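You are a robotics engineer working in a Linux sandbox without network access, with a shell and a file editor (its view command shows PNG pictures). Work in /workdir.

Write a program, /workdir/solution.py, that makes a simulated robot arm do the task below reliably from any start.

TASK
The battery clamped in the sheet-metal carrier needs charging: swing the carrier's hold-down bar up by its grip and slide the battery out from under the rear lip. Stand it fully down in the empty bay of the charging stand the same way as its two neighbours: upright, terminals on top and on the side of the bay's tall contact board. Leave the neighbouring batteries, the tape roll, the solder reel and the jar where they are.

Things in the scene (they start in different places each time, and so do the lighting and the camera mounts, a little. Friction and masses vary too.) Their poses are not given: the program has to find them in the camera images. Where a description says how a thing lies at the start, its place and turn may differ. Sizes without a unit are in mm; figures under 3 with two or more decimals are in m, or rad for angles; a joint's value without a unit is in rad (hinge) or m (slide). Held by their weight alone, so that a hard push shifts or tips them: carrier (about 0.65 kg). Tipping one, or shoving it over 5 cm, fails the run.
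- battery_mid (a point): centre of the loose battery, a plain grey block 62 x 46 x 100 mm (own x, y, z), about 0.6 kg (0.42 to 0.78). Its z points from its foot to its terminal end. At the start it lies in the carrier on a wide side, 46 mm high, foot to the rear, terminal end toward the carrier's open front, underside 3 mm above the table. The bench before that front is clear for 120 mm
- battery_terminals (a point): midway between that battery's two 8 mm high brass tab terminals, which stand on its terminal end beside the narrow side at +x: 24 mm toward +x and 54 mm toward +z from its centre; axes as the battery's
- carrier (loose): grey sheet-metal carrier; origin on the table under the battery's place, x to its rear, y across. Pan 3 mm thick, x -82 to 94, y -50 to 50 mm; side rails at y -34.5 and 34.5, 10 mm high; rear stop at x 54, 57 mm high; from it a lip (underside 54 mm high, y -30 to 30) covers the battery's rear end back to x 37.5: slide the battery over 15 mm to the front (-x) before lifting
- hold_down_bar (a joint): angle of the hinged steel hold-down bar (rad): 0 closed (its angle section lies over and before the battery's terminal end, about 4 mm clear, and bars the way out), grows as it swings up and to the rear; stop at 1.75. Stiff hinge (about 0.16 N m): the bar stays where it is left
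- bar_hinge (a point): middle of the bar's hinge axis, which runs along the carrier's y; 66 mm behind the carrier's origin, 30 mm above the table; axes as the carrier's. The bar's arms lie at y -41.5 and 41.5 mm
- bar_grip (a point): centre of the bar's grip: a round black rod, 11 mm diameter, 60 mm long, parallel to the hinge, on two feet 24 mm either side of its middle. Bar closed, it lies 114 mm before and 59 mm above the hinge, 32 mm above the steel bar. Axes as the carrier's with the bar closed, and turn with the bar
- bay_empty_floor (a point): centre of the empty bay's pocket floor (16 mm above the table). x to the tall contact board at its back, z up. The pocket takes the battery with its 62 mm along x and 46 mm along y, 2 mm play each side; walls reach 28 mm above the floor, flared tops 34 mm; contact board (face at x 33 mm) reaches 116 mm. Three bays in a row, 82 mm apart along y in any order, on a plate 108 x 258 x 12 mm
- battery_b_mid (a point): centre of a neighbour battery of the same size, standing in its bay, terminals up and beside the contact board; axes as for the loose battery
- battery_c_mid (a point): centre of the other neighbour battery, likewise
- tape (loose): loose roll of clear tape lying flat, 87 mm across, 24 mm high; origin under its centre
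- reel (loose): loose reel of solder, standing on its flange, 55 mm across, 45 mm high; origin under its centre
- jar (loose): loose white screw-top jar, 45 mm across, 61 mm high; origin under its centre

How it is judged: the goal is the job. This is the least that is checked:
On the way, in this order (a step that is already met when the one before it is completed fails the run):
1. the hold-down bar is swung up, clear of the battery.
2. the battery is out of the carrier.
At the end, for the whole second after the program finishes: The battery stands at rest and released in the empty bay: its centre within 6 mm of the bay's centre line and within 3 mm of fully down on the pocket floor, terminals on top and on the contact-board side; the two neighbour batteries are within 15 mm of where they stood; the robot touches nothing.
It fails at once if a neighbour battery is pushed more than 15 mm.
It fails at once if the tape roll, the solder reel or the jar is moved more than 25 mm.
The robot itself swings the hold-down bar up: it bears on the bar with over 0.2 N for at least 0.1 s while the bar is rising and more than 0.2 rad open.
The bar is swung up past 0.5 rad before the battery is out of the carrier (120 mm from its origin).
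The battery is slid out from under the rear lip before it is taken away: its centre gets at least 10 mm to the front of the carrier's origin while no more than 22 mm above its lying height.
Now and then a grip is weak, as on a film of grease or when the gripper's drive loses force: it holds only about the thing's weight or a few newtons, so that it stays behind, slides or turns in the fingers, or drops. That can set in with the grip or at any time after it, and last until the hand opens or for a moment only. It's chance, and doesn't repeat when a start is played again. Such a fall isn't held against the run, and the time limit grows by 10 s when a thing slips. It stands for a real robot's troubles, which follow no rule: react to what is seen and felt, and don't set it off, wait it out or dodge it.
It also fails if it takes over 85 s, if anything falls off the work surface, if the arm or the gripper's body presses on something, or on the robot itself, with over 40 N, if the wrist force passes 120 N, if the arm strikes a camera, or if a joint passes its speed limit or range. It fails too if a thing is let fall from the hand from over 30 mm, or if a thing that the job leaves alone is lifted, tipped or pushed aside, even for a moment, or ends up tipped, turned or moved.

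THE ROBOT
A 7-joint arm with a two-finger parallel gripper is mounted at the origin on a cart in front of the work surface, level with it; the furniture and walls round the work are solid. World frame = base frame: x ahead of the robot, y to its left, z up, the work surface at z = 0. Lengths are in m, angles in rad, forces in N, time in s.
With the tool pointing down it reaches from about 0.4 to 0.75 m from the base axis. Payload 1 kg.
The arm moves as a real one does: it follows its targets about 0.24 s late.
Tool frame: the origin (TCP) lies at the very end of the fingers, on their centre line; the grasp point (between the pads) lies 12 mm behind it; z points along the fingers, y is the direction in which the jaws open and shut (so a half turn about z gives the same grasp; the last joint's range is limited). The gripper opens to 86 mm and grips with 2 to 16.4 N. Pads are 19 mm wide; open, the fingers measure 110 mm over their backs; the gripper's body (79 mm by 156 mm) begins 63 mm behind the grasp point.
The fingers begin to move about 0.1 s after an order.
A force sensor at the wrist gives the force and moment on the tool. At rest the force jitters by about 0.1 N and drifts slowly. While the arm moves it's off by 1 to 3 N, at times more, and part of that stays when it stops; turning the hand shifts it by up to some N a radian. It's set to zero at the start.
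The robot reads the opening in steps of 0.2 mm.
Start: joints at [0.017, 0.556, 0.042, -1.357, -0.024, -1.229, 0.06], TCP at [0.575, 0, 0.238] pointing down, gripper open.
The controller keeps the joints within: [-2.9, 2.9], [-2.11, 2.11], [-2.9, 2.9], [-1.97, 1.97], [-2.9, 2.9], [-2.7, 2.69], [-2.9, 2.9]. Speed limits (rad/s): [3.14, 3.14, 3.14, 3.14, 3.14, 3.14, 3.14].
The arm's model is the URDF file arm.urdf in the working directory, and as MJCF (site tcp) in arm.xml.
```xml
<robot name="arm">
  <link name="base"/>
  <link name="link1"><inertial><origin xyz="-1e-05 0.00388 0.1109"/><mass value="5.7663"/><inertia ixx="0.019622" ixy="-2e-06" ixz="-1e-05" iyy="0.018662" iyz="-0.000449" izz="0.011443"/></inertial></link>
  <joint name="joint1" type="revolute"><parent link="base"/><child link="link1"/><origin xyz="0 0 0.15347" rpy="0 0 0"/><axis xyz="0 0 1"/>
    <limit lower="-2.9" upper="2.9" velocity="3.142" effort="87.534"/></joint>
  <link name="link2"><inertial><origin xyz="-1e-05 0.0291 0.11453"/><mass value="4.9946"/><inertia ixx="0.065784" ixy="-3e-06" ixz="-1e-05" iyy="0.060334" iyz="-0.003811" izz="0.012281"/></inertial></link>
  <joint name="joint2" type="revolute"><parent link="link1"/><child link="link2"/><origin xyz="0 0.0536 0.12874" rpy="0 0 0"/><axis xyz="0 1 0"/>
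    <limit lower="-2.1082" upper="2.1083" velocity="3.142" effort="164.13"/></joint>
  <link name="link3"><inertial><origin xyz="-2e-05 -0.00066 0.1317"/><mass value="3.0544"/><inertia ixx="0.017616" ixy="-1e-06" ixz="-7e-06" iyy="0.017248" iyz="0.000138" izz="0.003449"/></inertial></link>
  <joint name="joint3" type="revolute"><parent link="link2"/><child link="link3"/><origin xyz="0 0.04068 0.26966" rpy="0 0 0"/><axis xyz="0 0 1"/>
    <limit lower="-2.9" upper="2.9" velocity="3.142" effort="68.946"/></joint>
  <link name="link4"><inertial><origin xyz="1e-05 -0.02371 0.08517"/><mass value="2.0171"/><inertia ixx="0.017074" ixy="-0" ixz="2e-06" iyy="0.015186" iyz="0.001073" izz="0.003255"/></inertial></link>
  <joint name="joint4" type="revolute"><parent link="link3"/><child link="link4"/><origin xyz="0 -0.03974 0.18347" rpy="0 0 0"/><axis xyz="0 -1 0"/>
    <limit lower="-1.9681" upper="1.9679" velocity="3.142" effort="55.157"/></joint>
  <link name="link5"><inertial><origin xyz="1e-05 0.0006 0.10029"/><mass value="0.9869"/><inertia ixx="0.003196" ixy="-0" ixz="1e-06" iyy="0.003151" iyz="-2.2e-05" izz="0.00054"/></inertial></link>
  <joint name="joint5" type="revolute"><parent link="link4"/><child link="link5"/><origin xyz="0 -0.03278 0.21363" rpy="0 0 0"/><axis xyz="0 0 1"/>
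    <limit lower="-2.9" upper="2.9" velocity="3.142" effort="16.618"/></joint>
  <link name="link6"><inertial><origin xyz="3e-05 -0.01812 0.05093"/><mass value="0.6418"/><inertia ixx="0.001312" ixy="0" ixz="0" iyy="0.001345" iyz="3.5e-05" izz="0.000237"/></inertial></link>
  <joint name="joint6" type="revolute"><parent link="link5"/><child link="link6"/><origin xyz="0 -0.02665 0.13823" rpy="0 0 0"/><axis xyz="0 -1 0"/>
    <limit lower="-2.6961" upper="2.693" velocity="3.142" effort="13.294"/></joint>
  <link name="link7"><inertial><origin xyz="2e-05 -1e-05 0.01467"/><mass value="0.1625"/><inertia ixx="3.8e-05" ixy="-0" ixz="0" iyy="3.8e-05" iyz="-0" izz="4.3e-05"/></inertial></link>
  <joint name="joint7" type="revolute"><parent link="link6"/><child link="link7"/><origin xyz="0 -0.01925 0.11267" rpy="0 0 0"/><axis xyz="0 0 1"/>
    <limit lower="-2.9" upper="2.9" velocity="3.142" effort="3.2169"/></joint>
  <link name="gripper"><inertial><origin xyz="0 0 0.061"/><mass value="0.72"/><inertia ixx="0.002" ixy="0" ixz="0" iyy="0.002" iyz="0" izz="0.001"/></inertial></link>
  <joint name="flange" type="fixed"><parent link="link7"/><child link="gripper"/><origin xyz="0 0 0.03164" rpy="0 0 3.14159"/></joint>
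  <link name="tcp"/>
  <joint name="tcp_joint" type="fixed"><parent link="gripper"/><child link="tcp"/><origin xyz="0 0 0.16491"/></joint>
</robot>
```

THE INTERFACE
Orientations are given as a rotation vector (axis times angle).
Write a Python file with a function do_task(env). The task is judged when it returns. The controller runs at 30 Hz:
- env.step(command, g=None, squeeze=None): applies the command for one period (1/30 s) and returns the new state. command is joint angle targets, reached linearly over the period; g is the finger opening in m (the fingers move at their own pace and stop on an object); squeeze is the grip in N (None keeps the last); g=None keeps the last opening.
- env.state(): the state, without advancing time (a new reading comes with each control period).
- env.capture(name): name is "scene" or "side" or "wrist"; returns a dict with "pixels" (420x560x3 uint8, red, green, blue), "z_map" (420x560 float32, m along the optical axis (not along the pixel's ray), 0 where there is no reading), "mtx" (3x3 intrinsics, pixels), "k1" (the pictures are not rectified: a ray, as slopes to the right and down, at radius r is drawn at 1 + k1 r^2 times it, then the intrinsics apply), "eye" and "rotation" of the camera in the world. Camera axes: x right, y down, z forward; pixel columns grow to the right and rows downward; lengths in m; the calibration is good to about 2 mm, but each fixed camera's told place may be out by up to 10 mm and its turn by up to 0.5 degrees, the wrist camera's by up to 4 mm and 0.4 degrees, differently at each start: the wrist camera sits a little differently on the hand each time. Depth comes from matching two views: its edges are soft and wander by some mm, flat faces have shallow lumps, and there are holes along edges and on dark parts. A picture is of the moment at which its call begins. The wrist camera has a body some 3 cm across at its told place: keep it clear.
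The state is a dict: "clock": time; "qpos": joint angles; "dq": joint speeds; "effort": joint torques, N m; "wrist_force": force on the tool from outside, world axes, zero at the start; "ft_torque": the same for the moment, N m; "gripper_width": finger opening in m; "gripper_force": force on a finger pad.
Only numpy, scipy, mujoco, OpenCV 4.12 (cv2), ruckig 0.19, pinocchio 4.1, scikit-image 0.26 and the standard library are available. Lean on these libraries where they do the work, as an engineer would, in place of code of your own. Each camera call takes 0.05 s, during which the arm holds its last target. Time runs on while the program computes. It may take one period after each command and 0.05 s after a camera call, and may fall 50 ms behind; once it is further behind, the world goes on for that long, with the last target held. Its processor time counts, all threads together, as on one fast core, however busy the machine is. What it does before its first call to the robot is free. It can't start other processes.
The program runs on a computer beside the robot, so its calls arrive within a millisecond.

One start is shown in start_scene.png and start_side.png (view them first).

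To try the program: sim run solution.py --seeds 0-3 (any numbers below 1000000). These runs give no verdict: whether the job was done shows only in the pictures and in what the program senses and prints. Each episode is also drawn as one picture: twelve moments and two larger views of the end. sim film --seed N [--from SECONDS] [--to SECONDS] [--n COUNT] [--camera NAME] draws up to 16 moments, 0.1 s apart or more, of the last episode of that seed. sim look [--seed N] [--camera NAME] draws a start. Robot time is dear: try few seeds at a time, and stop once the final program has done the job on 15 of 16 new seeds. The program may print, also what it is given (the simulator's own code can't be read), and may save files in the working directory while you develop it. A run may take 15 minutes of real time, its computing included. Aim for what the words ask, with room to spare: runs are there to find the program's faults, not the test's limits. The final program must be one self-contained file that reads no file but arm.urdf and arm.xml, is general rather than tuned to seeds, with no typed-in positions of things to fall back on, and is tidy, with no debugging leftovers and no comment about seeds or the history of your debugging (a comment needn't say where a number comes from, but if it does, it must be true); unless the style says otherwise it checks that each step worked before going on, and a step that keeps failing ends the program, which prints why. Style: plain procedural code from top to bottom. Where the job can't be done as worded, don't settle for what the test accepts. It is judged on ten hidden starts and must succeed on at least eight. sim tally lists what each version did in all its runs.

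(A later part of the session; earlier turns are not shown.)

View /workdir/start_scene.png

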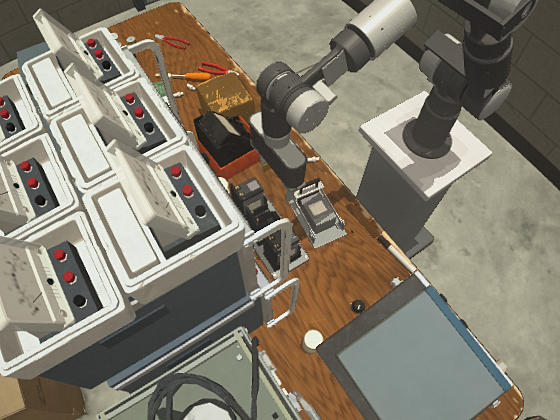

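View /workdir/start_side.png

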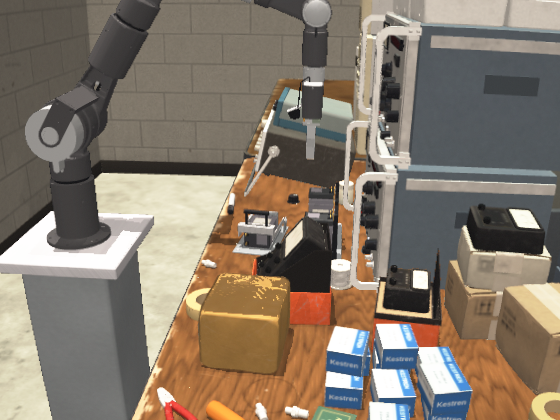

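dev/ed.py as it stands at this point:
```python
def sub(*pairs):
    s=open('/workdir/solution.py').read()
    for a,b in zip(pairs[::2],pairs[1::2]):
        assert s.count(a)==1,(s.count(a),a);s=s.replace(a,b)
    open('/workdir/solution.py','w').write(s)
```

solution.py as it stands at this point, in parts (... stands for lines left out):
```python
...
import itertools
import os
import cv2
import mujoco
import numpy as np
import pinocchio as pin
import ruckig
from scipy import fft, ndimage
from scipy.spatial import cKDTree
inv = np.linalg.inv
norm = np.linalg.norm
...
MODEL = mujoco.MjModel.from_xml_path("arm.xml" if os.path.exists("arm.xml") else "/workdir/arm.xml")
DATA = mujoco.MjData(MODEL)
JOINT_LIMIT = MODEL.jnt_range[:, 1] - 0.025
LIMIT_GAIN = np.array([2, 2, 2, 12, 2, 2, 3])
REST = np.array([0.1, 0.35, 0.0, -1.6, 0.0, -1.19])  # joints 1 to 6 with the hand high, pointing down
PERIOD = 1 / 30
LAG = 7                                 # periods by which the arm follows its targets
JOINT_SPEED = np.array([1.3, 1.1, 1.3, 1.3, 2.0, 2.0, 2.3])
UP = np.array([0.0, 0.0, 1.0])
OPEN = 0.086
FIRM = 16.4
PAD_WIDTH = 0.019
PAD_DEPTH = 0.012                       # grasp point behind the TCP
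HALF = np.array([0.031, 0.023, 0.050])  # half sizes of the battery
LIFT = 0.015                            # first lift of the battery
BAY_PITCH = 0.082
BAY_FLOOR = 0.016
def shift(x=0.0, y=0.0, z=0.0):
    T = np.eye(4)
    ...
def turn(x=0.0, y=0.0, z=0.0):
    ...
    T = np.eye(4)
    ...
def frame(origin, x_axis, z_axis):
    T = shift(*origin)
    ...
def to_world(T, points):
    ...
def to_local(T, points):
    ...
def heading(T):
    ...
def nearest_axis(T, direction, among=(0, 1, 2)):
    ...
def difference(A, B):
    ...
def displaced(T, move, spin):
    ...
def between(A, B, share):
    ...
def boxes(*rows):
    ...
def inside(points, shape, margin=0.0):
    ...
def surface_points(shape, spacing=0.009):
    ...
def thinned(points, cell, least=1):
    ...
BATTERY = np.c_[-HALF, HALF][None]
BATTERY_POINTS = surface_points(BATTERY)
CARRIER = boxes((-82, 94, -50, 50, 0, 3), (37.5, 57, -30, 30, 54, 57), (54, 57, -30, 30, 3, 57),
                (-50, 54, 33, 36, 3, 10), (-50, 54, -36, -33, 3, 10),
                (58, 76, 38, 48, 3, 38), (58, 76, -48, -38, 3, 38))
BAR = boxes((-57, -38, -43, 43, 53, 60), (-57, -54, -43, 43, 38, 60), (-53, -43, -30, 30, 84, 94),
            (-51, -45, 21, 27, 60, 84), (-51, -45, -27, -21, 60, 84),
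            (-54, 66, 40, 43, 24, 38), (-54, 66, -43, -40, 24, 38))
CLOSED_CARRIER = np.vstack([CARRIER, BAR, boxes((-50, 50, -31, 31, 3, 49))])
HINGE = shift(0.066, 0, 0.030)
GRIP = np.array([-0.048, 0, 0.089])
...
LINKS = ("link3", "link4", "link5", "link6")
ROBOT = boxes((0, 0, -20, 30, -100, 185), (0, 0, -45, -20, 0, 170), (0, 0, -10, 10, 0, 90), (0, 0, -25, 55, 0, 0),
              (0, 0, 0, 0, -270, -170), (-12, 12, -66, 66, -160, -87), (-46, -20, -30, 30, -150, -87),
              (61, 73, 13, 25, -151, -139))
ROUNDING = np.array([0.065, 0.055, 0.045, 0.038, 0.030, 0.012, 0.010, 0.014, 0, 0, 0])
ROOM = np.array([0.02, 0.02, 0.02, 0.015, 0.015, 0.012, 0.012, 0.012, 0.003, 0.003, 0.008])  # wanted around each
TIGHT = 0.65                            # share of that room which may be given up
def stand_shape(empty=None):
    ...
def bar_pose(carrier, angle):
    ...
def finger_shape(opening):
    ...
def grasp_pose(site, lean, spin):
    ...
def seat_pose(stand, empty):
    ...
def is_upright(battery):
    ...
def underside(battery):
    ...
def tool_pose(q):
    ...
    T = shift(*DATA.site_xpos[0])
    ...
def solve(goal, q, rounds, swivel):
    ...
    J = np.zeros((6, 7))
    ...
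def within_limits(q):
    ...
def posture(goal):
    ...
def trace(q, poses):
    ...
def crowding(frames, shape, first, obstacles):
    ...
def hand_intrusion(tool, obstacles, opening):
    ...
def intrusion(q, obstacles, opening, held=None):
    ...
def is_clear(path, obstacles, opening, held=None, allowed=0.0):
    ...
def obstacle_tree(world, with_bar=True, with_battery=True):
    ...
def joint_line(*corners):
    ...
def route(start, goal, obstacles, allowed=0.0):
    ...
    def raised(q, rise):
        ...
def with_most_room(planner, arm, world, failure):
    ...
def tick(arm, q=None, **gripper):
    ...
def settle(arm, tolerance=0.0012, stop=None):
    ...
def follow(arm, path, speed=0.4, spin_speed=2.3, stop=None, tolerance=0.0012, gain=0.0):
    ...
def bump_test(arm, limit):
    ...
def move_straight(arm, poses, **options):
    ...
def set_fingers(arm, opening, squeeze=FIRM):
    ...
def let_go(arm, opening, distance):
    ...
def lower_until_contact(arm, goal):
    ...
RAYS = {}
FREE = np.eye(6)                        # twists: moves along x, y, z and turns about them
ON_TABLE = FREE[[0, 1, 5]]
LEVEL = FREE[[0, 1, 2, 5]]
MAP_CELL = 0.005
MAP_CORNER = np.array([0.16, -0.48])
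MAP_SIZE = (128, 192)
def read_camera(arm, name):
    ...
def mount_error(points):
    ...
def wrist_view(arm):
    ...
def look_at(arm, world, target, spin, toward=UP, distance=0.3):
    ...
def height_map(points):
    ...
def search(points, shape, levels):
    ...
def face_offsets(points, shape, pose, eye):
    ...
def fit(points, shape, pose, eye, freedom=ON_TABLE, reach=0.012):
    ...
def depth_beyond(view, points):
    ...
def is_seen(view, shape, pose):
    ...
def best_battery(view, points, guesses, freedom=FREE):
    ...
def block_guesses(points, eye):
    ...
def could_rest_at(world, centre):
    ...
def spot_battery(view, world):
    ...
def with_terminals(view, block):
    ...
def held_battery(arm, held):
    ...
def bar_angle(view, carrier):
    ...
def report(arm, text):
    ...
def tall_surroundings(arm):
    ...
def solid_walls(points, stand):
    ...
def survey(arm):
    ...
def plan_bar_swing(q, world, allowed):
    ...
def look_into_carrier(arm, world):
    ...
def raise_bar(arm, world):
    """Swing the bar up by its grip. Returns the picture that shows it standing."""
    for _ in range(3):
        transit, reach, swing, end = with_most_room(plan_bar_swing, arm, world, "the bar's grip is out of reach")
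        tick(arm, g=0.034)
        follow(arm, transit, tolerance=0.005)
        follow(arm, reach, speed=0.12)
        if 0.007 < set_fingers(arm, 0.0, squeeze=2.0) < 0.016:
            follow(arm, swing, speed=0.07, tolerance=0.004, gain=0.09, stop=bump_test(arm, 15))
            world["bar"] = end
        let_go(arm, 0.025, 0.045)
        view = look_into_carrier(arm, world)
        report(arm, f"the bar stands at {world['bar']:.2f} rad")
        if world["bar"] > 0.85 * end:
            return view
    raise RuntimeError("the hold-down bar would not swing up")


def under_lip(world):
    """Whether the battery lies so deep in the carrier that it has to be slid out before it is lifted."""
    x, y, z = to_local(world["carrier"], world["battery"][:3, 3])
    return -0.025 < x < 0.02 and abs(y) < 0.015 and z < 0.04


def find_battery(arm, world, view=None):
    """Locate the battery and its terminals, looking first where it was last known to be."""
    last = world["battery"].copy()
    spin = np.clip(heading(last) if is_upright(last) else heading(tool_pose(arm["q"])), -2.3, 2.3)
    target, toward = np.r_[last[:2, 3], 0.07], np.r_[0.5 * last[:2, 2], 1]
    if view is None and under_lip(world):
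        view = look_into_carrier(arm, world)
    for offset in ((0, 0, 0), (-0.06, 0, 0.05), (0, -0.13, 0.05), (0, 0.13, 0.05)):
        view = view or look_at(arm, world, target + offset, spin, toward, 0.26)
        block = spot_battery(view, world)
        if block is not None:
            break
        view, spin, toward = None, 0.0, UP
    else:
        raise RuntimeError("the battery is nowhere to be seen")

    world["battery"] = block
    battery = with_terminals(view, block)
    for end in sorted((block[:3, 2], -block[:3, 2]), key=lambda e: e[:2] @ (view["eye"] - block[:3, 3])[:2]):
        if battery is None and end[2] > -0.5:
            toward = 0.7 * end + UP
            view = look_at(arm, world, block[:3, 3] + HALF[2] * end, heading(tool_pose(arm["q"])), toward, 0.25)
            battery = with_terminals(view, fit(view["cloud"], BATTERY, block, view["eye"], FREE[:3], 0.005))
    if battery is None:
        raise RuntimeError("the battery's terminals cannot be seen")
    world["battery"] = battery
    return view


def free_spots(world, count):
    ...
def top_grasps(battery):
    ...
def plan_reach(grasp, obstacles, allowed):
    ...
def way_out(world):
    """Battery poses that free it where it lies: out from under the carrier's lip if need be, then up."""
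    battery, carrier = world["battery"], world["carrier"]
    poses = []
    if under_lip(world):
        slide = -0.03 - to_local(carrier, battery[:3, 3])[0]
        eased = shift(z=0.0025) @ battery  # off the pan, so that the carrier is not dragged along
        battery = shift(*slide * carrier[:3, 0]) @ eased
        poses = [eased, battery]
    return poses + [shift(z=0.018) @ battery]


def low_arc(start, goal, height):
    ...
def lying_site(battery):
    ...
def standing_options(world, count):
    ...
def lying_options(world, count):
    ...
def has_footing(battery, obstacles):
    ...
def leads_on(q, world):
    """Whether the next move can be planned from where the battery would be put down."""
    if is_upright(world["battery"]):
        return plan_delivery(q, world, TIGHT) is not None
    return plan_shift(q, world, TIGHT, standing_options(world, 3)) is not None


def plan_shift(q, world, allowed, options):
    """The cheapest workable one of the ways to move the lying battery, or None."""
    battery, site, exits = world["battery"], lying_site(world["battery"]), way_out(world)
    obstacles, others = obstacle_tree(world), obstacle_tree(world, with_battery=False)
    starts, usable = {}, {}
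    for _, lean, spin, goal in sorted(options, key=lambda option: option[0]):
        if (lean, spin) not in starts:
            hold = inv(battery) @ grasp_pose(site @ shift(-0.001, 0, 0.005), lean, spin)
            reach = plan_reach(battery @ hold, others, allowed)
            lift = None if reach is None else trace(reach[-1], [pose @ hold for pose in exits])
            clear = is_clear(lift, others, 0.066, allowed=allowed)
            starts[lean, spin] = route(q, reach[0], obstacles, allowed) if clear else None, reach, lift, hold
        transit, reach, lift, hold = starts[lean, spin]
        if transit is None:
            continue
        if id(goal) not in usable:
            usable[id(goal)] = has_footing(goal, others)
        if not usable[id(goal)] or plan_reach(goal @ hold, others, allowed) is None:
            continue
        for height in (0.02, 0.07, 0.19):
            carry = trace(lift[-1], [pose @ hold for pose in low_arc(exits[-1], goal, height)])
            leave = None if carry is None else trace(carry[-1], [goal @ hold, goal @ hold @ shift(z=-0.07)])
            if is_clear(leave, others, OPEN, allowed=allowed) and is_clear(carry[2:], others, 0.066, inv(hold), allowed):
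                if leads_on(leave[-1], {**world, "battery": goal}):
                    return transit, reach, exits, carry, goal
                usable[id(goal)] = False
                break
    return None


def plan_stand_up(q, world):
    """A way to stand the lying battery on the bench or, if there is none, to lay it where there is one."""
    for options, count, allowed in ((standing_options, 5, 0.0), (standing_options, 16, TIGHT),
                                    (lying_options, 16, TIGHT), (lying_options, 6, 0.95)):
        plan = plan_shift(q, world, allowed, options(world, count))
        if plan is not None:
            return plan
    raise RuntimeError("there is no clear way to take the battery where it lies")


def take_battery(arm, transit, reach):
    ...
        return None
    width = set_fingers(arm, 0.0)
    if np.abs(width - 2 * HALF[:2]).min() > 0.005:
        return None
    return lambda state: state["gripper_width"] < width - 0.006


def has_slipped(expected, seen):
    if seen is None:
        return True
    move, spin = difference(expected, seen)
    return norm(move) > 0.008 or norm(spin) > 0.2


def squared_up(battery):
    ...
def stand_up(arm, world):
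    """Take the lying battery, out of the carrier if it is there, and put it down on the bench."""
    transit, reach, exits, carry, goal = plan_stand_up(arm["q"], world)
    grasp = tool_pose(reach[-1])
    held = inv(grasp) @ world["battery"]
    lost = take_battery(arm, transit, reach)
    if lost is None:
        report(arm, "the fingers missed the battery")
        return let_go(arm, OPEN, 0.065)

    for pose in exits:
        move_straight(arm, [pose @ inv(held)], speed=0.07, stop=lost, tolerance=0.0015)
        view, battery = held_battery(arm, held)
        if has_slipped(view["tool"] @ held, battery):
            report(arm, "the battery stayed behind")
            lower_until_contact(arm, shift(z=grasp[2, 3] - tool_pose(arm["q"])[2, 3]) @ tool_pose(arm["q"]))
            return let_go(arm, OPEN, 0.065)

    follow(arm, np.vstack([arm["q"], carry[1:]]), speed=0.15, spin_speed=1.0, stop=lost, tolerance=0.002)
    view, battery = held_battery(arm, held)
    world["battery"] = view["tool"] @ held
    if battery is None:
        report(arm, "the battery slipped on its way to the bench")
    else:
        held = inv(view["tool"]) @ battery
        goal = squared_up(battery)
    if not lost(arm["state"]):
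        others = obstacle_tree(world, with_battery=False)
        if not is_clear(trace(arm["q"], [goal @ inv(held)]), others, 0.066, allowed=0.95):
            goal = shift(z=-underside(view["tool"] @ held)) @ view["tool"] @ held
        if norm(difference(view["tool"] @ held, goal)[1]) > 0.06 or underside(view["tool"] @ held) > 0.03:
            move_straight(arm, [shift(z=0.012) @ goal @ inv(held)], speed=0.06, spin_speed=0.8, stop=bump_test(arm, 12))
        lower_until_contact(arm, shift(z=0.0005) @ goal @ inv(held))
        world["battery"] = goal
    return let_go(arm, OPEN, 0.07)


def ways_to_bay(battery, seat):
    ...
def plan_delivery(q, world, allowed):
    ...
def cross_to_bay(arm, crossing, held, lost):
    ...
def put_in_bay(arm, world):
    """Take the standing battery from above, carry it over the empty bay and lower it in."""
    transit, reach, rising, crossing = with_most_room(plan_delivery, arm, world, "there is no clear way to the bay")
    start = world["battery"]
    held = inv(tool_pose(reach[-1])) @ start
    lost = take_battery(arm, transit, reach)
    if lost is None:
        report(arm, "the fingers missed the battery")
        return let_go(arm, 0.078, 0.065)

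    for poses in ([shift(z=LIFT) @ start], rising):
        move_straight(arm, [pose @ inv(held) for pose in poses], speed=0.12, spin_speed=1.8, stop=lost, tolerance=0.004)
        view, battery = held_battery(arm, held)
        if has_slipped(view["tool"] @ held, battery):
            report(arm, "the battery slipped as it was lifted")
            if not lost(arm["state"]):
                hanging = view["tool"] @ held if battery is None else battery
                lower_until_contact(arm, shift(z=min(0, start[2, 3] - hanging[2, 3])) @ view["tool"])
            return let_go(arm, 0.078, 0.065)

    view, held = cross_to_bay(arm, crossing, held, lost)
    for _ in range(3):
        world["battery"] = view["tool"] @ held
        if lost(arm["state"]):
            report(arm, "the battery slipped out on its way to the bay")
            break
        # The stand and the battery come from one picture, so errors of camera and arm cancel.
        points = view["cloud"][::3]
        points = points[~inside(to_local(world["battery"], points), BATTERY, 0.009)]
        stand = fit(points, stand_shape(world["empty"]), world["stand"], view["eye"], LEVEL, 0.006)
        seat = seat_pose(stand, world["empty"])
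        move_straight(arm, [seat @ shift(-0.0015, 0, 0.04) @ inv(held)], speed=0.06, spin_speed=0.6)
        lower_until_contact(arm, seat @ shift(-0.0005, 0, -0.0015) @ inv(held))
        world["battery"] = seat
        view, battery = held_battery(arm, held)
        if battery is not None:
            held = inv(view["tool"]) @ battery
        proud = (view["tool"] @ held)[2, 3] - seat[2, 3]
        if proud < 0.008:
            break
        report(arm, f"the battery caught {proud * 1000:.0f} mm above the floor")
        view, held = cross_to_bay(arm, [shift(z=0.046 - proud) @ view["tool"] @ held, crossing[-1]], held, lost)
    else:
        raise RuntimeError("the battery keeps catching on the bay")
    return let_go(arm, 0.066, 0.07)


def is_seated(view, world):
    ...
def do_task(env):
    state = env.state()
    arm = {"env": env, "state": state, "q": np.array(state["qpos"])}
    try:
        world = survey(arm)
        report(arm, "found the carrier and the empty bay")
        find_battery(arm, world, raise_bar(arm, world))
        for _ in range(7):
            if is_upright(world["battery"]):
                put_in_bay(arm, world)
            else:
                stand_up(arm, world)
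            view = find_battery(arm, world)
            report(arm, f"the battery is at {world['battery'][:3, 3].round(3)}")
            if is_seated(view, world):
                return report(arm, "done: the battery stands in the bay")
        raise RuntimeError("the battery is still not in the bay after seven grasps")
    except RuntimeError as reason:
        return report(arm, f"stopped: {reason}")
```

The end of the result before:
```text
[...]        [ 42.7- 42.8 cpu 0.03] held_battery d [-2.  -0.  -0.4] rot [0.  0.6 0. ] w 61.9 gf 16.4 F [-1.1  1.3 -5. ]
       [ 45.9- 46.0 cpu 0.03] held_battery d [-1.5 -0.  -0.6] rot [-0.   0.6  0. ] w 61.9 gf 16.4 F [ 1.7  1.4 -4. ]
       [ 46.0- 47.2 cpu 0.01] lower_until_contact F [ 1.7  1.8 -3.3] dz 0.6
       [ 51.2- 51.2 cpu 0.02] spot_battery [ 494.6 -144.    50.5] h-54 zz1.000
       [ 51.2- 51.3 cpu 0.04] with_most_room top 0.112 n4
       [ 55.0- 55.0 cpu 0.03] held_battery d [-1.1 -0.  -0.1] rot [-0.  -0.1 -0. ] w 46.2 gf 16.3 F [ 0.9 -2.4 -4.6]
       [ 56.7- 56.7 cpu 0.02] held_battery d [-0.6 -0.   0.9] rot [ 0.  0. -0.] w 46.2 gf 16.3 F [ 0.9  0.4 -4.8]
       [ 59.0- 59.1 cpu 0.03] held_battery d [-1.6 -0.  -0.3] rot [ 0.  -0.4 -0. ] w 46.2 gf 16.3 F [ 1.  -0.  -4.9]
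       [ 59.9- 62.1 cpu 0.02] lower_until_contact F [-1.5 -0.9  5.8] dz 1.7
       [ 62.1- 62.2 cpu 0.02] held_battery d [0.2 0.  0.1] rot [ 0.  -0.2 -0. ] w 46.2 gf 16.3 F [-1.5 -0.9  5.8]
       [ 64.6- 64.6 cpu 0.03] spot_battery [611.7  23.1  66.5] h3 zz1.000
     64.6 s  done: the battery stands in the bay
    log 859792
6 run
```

```bash
cd /workdir/dev; python3 - <<'E'
from ed import sub
sub('''    for pose in exits:
        move_straight(arm, [pose @ inv(held)], speed=0.07, stop=lost, tolerance=0.0015)
        view, battery = held_battery(arm, held)
        if has_slipped(view["tool"] @ held, battery):''','''    for pose in exits:
        move_straight(arm, [pose @ inv(held)], speed=0.07, stop=lost, tolerance=0.0015)
        if under_lip(pose, world["carrier"]):
            continue  # the lip hides the edge by which a slip is told
        view, battery = held_battery(arm, held)
        if has_slipped(view["tool"] @ held, battery, 0.011):''',
'if has_slipped(view["tool"] @ held, battery):','if has_slipped(view["tool"] @ held, battery, 0.008):',
'def has_slipped(expected, seen):','def has_slipped(expected, seen, limit):','norm(move) > 0.008 or','norm(move) > limit or',
'def under_lip(world):','def under_lip(battery, carrier):','to_local(world["carrier"], world["battery"][:3, 3])','to_local(carrier, battery[:3, 3])',
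'view is None and under_lip(world)','view is None and under_lip(last, world["carrier"])','if under_lip(world):','if under_lip(battery, carrier):',
'def plan_shift(q, world, allowed, options):','def plan_shift(q, world, allowed, options, heights):','for height in (0.02, 0.07, 0.19):','for height in heights:',
'move the lying battery, or None.','move the lying battery at one of the heights, or None.',
'standing_options(world, 3))','standing_options(world, 3), [0.02])',
'''    for options, count, allowed in ((standing_options, 5, 0.0), (standing_options, 16, TIGHT),
                                    (lying_options, 16, TIGHT), (lying_options, 6, 0.95)):
        plan = plan_shift(q, world, allowed, options(world, count))''','''    low, over_bar = [0.02, 0.07], [0.19]
    for options, count, allowed, heights in (
            (standing_options, 8, 0.0, low[:1]), (standing_options, 16, TIGHT, low),
            (standing_options, 16, TIGHT, over_bar), (lying_options, 16, TIGHT, low + over_bar),
            (lying_options, 6, 0.95, low + over_bar)):
        plan = plan_shift(q, world, allowed, options(world, count), heights)''')
E
cd ..; python3 dev/mk.py; cat > dev/sh.sh <<'E'
cut -c1-170 /workdir/dev/r.txt | grep -v -e with_term -e "battery is at" -e drawn -e "found the" -e "bar stands" | awk '/held_battery d/{s=$0; sub(/.*held_battery d \[/,"",s); sub(/\].*/,"",s); n=split(s,a," "); if (a[1]^2+a[3]^2<20) next} {print}'
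E
sim run dev/dbg.py --seeds 22,13,41,42 > dev/r.txt; sh dev/sh.sh
```

```text
seed 22: ran (46.08 s, 1.66 s of it while the program computed)
  peaks (forces smoothed over 0.04 s; joint_speed as a share of its limit): {'wrist_N': 7.52, 'joint_speed': 0.73}
  printed:
       [  0.0-  3.1 cpu 0.48] survey stand [603.9 120.2   0. ] h4 zz1.000 empty 0 carrier [475.4 -98.2   0. ] h102 zz1.000
       [  3.1-  3.1 cpu 0.03] with_most_room 1.62
       [ 10.1- 12.4 cpu 0.09] look_into_carrier [ 474.6 -100.4    0. ] h101 zz1.000
       [ 12.4- 12.4 cpu 0.03] spot_battery [ 473.3 -100.8   25.7] h12 zz0.001
       [ 12.5- 13.6 cpu 0.99] plan_stand_up goal [427.5 102.5  50. ] h-151 zz1.000 lean 21
       [ 25.9- 27.7 cpu 0.02] lower_until_contact F [-1.3  3.9  6.4] dz 3.3
       [ 31.1- 31.1 cpu 0.03] spot_battery [429.7 102.5  50.1] h-150 zz1.000
       [ 31.1- 31.2 cpu 0.04] with_most_room top 0.112 n1
       [ 39.7- 42.0 cpu 0.03] lower_until_contact F [-1.9 -0.8  2.8] dz 1.6
       [ 44.7- 44.7 cpu 0.03] spot_battery [604.8 121.4  66.1] h5 zz1.000
     44.7 s  done: the battery stands in the bay
    log 827518
seed 13: ran (48.63 s, 0.94 s of it while the program computed)
  peaks (forces smoothed over 0.04 s; joint_speed as a share of its limit): {'wrist_N': 7.57, 'joint_speed': 0.73}
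  printed:
       [  0.0-  3.0 cpu 0.48] survey stand [595.5 108.    0. ] h-5 zz1.000 empty 1 carrier [454.  65.   0.] h82 zz1.000
       [  3.0-  3.1 cpu 0.05] with_most_room 1.62
       [ 10.3- 12.8 cpu 0.08] look_into_carrier [451.9  63.1   0. ] h81 zz1.000
       [ 12.8- 12.8 cpu 0.03] spot_battery [448.8  63.5  25.1] h171 zz-0.003
       [ 12.8- 13.1 cpu 0.23] plan_stand_up goal [ 447.5 -102.5   50. ] h171 zz1.000 lean 45
       [ 21.6- 23.3 cpu 0.02] lower_until_contact F [2.4 3.8 6.8] dz 2.1
       [ 26.6- 26.6 cpu 0.03] spot_battery [ 447.3 -103.4   50.2] h-9 zz1.000
       [ 26.6- 26.8 cpu 0.17] with_most_room top 0.192 n1
       [ 34.2- 34.3 cpu 0.04] held_battery d [-3.3  0.   4.8] rot [-0.   0.6  0. ] w 45.9 gf 16.4 F [ 5.6 -1.6 -6.6]
       [ 37.9- 38.0 cpu 0.03] held_battery d [-4.1  0.   4.9] rot [-0.   0.1  0. ] w 45.9 gf 16.4 F [-0.8  0.4 -6.3]
       [ 39.0- 40.6 cpu 0.02] lower_until_contact F [-0.4  0.3 -6.1] dz 27.1
     40.7 s  the battery caught 26 mm above the floor
       [ 42.5- 44.9 cpu 0.02] lower_until_contact F [-2.9  0.3  3.7] dz 1.7
       [ 47.2- 47.2 cpu 0.03] spot_battery [603.8 190.4  66.2] h174 zz1.000
     47.3 s  done: the battery stands in the bay
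    log 851571
seed 41: ran (42.42 s, 0.63 s of it while the program computed)
  peaks (forces smoothed over 0.04 s; joint_speed as a share of its limit): {'wrist_N': 8.06, 'joint_speed': 0.73}
  printed:
       [  0.0-  3.3 cpu 0.47] survey stand [590.  119.5   0. ] h4 zz1.000 empty -1 carrier [443.9  39.8   0. ] h103 zz1.000
       [  3.3-  3.3 cpu 0.02] with_most_room 1.62
       [ 10.5- 12.9 cpu 0.08] look_into_carrier [443.6  37.9   0. ] h102 zz1.000
       [ 12.9- 12.9 cpu 0.03] spot_battery [441.   37.1  23.3] h12 zz-0.001
       [ 13.0- 13.1 cpu 0.10] plan_stand_up goal [ 472.5 -122.5   50. ] h-168 zz1.000 lean 45
       [ 21.5- 21.5 cpu 0.03] held_battery d [ 1.2 -0.  -4.8] rot [ 0.  -0.2  0. ] w 61.9 gf 16.4 F [ 1.5 -0.5 -6.5]
       [ 21.5- 23.1 cpu 0.02] lower_until_contact F [-2.1  1.4  7.6] dz 3.9
       [ 27.3- 27.3 cpu 0.03] spot_battery [ 472.3 -121.2   49.8] h12 zz1.000
       [ 27.4- 27.4 cpu 0.05] with_most_room top 0.112 n1
       [ 36.3- 38.6 cpu 0.03] lower_until_contact F [-1.7 -0.4  1.9] dz 1.5
       [ 41.0- 41.0 cpu 0.03] spot_battery [596.2  38.8  65.7] h-176 zz1.000
     41.1 s  done: the battery stands in the bay
    log 837683
seed 42: ran (42.73 s, 0.62 s of it while the program computed)
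  peaks (forces smoothed over 0.04 s; joint_speed as a share of its limit): {'wrist_N': 6.34, 'joint_speed': 0.73}
  printed:
       [  0.0-  2.8 cpu 0.47] survey stand [611.5  22.7   0. ] h4 zz1.000 empty 0 carrier [458.8   4.3   0. ] h108 zz1.000
       [  2.8-  2.8 cpu 0.02] with_most_room 1.62
       [  9.9- 12.3 cpu 0.09] look_into_carrier [457.4   2.6   0. ] h109 zz1.000
       [ 12.3- 12.3 cpu 0.03] spot_battery [458.1   2.7  25.3] h19 zz0.002
       [ 12.3- 12.5 cpu 0.11] plan_stand_up goal [ 492.5 -147.5   50. ] h-58 zz1.000 lean 45
       [ 18.4- 18.5 cpu 0.03] held_battery d [-5.  -0.  -3.6] rot [-0.   0.3 -0. ] w 61.9 gf 16.4 F [-1.1  1.3 -4.8]
       [ 22.7- 23.8 cpu 0.01] lower_until_contact F [ 2.1  1.7 -3.2] dz 0.6
       [ 27.9- 27.9 cpu 0.03] spot_battery [ 493.7 -146.2   50.4] h-57 zz1.000
       [ 27.9- 28.0 cpu 0.05] with_most_room top 0.112 n4
       [ 36.7- 38.9 cpu 0.02] lower_until_contact F [-0.8 -0.1  5.5] dz 1.8
       [ 41.4- 41.4 cpu 0.03] spot_battery [611.8  23.2  66.5] h4 zz1.000
     41.4 s  done: the battery stands in the bay
    log 859792
4 run
```

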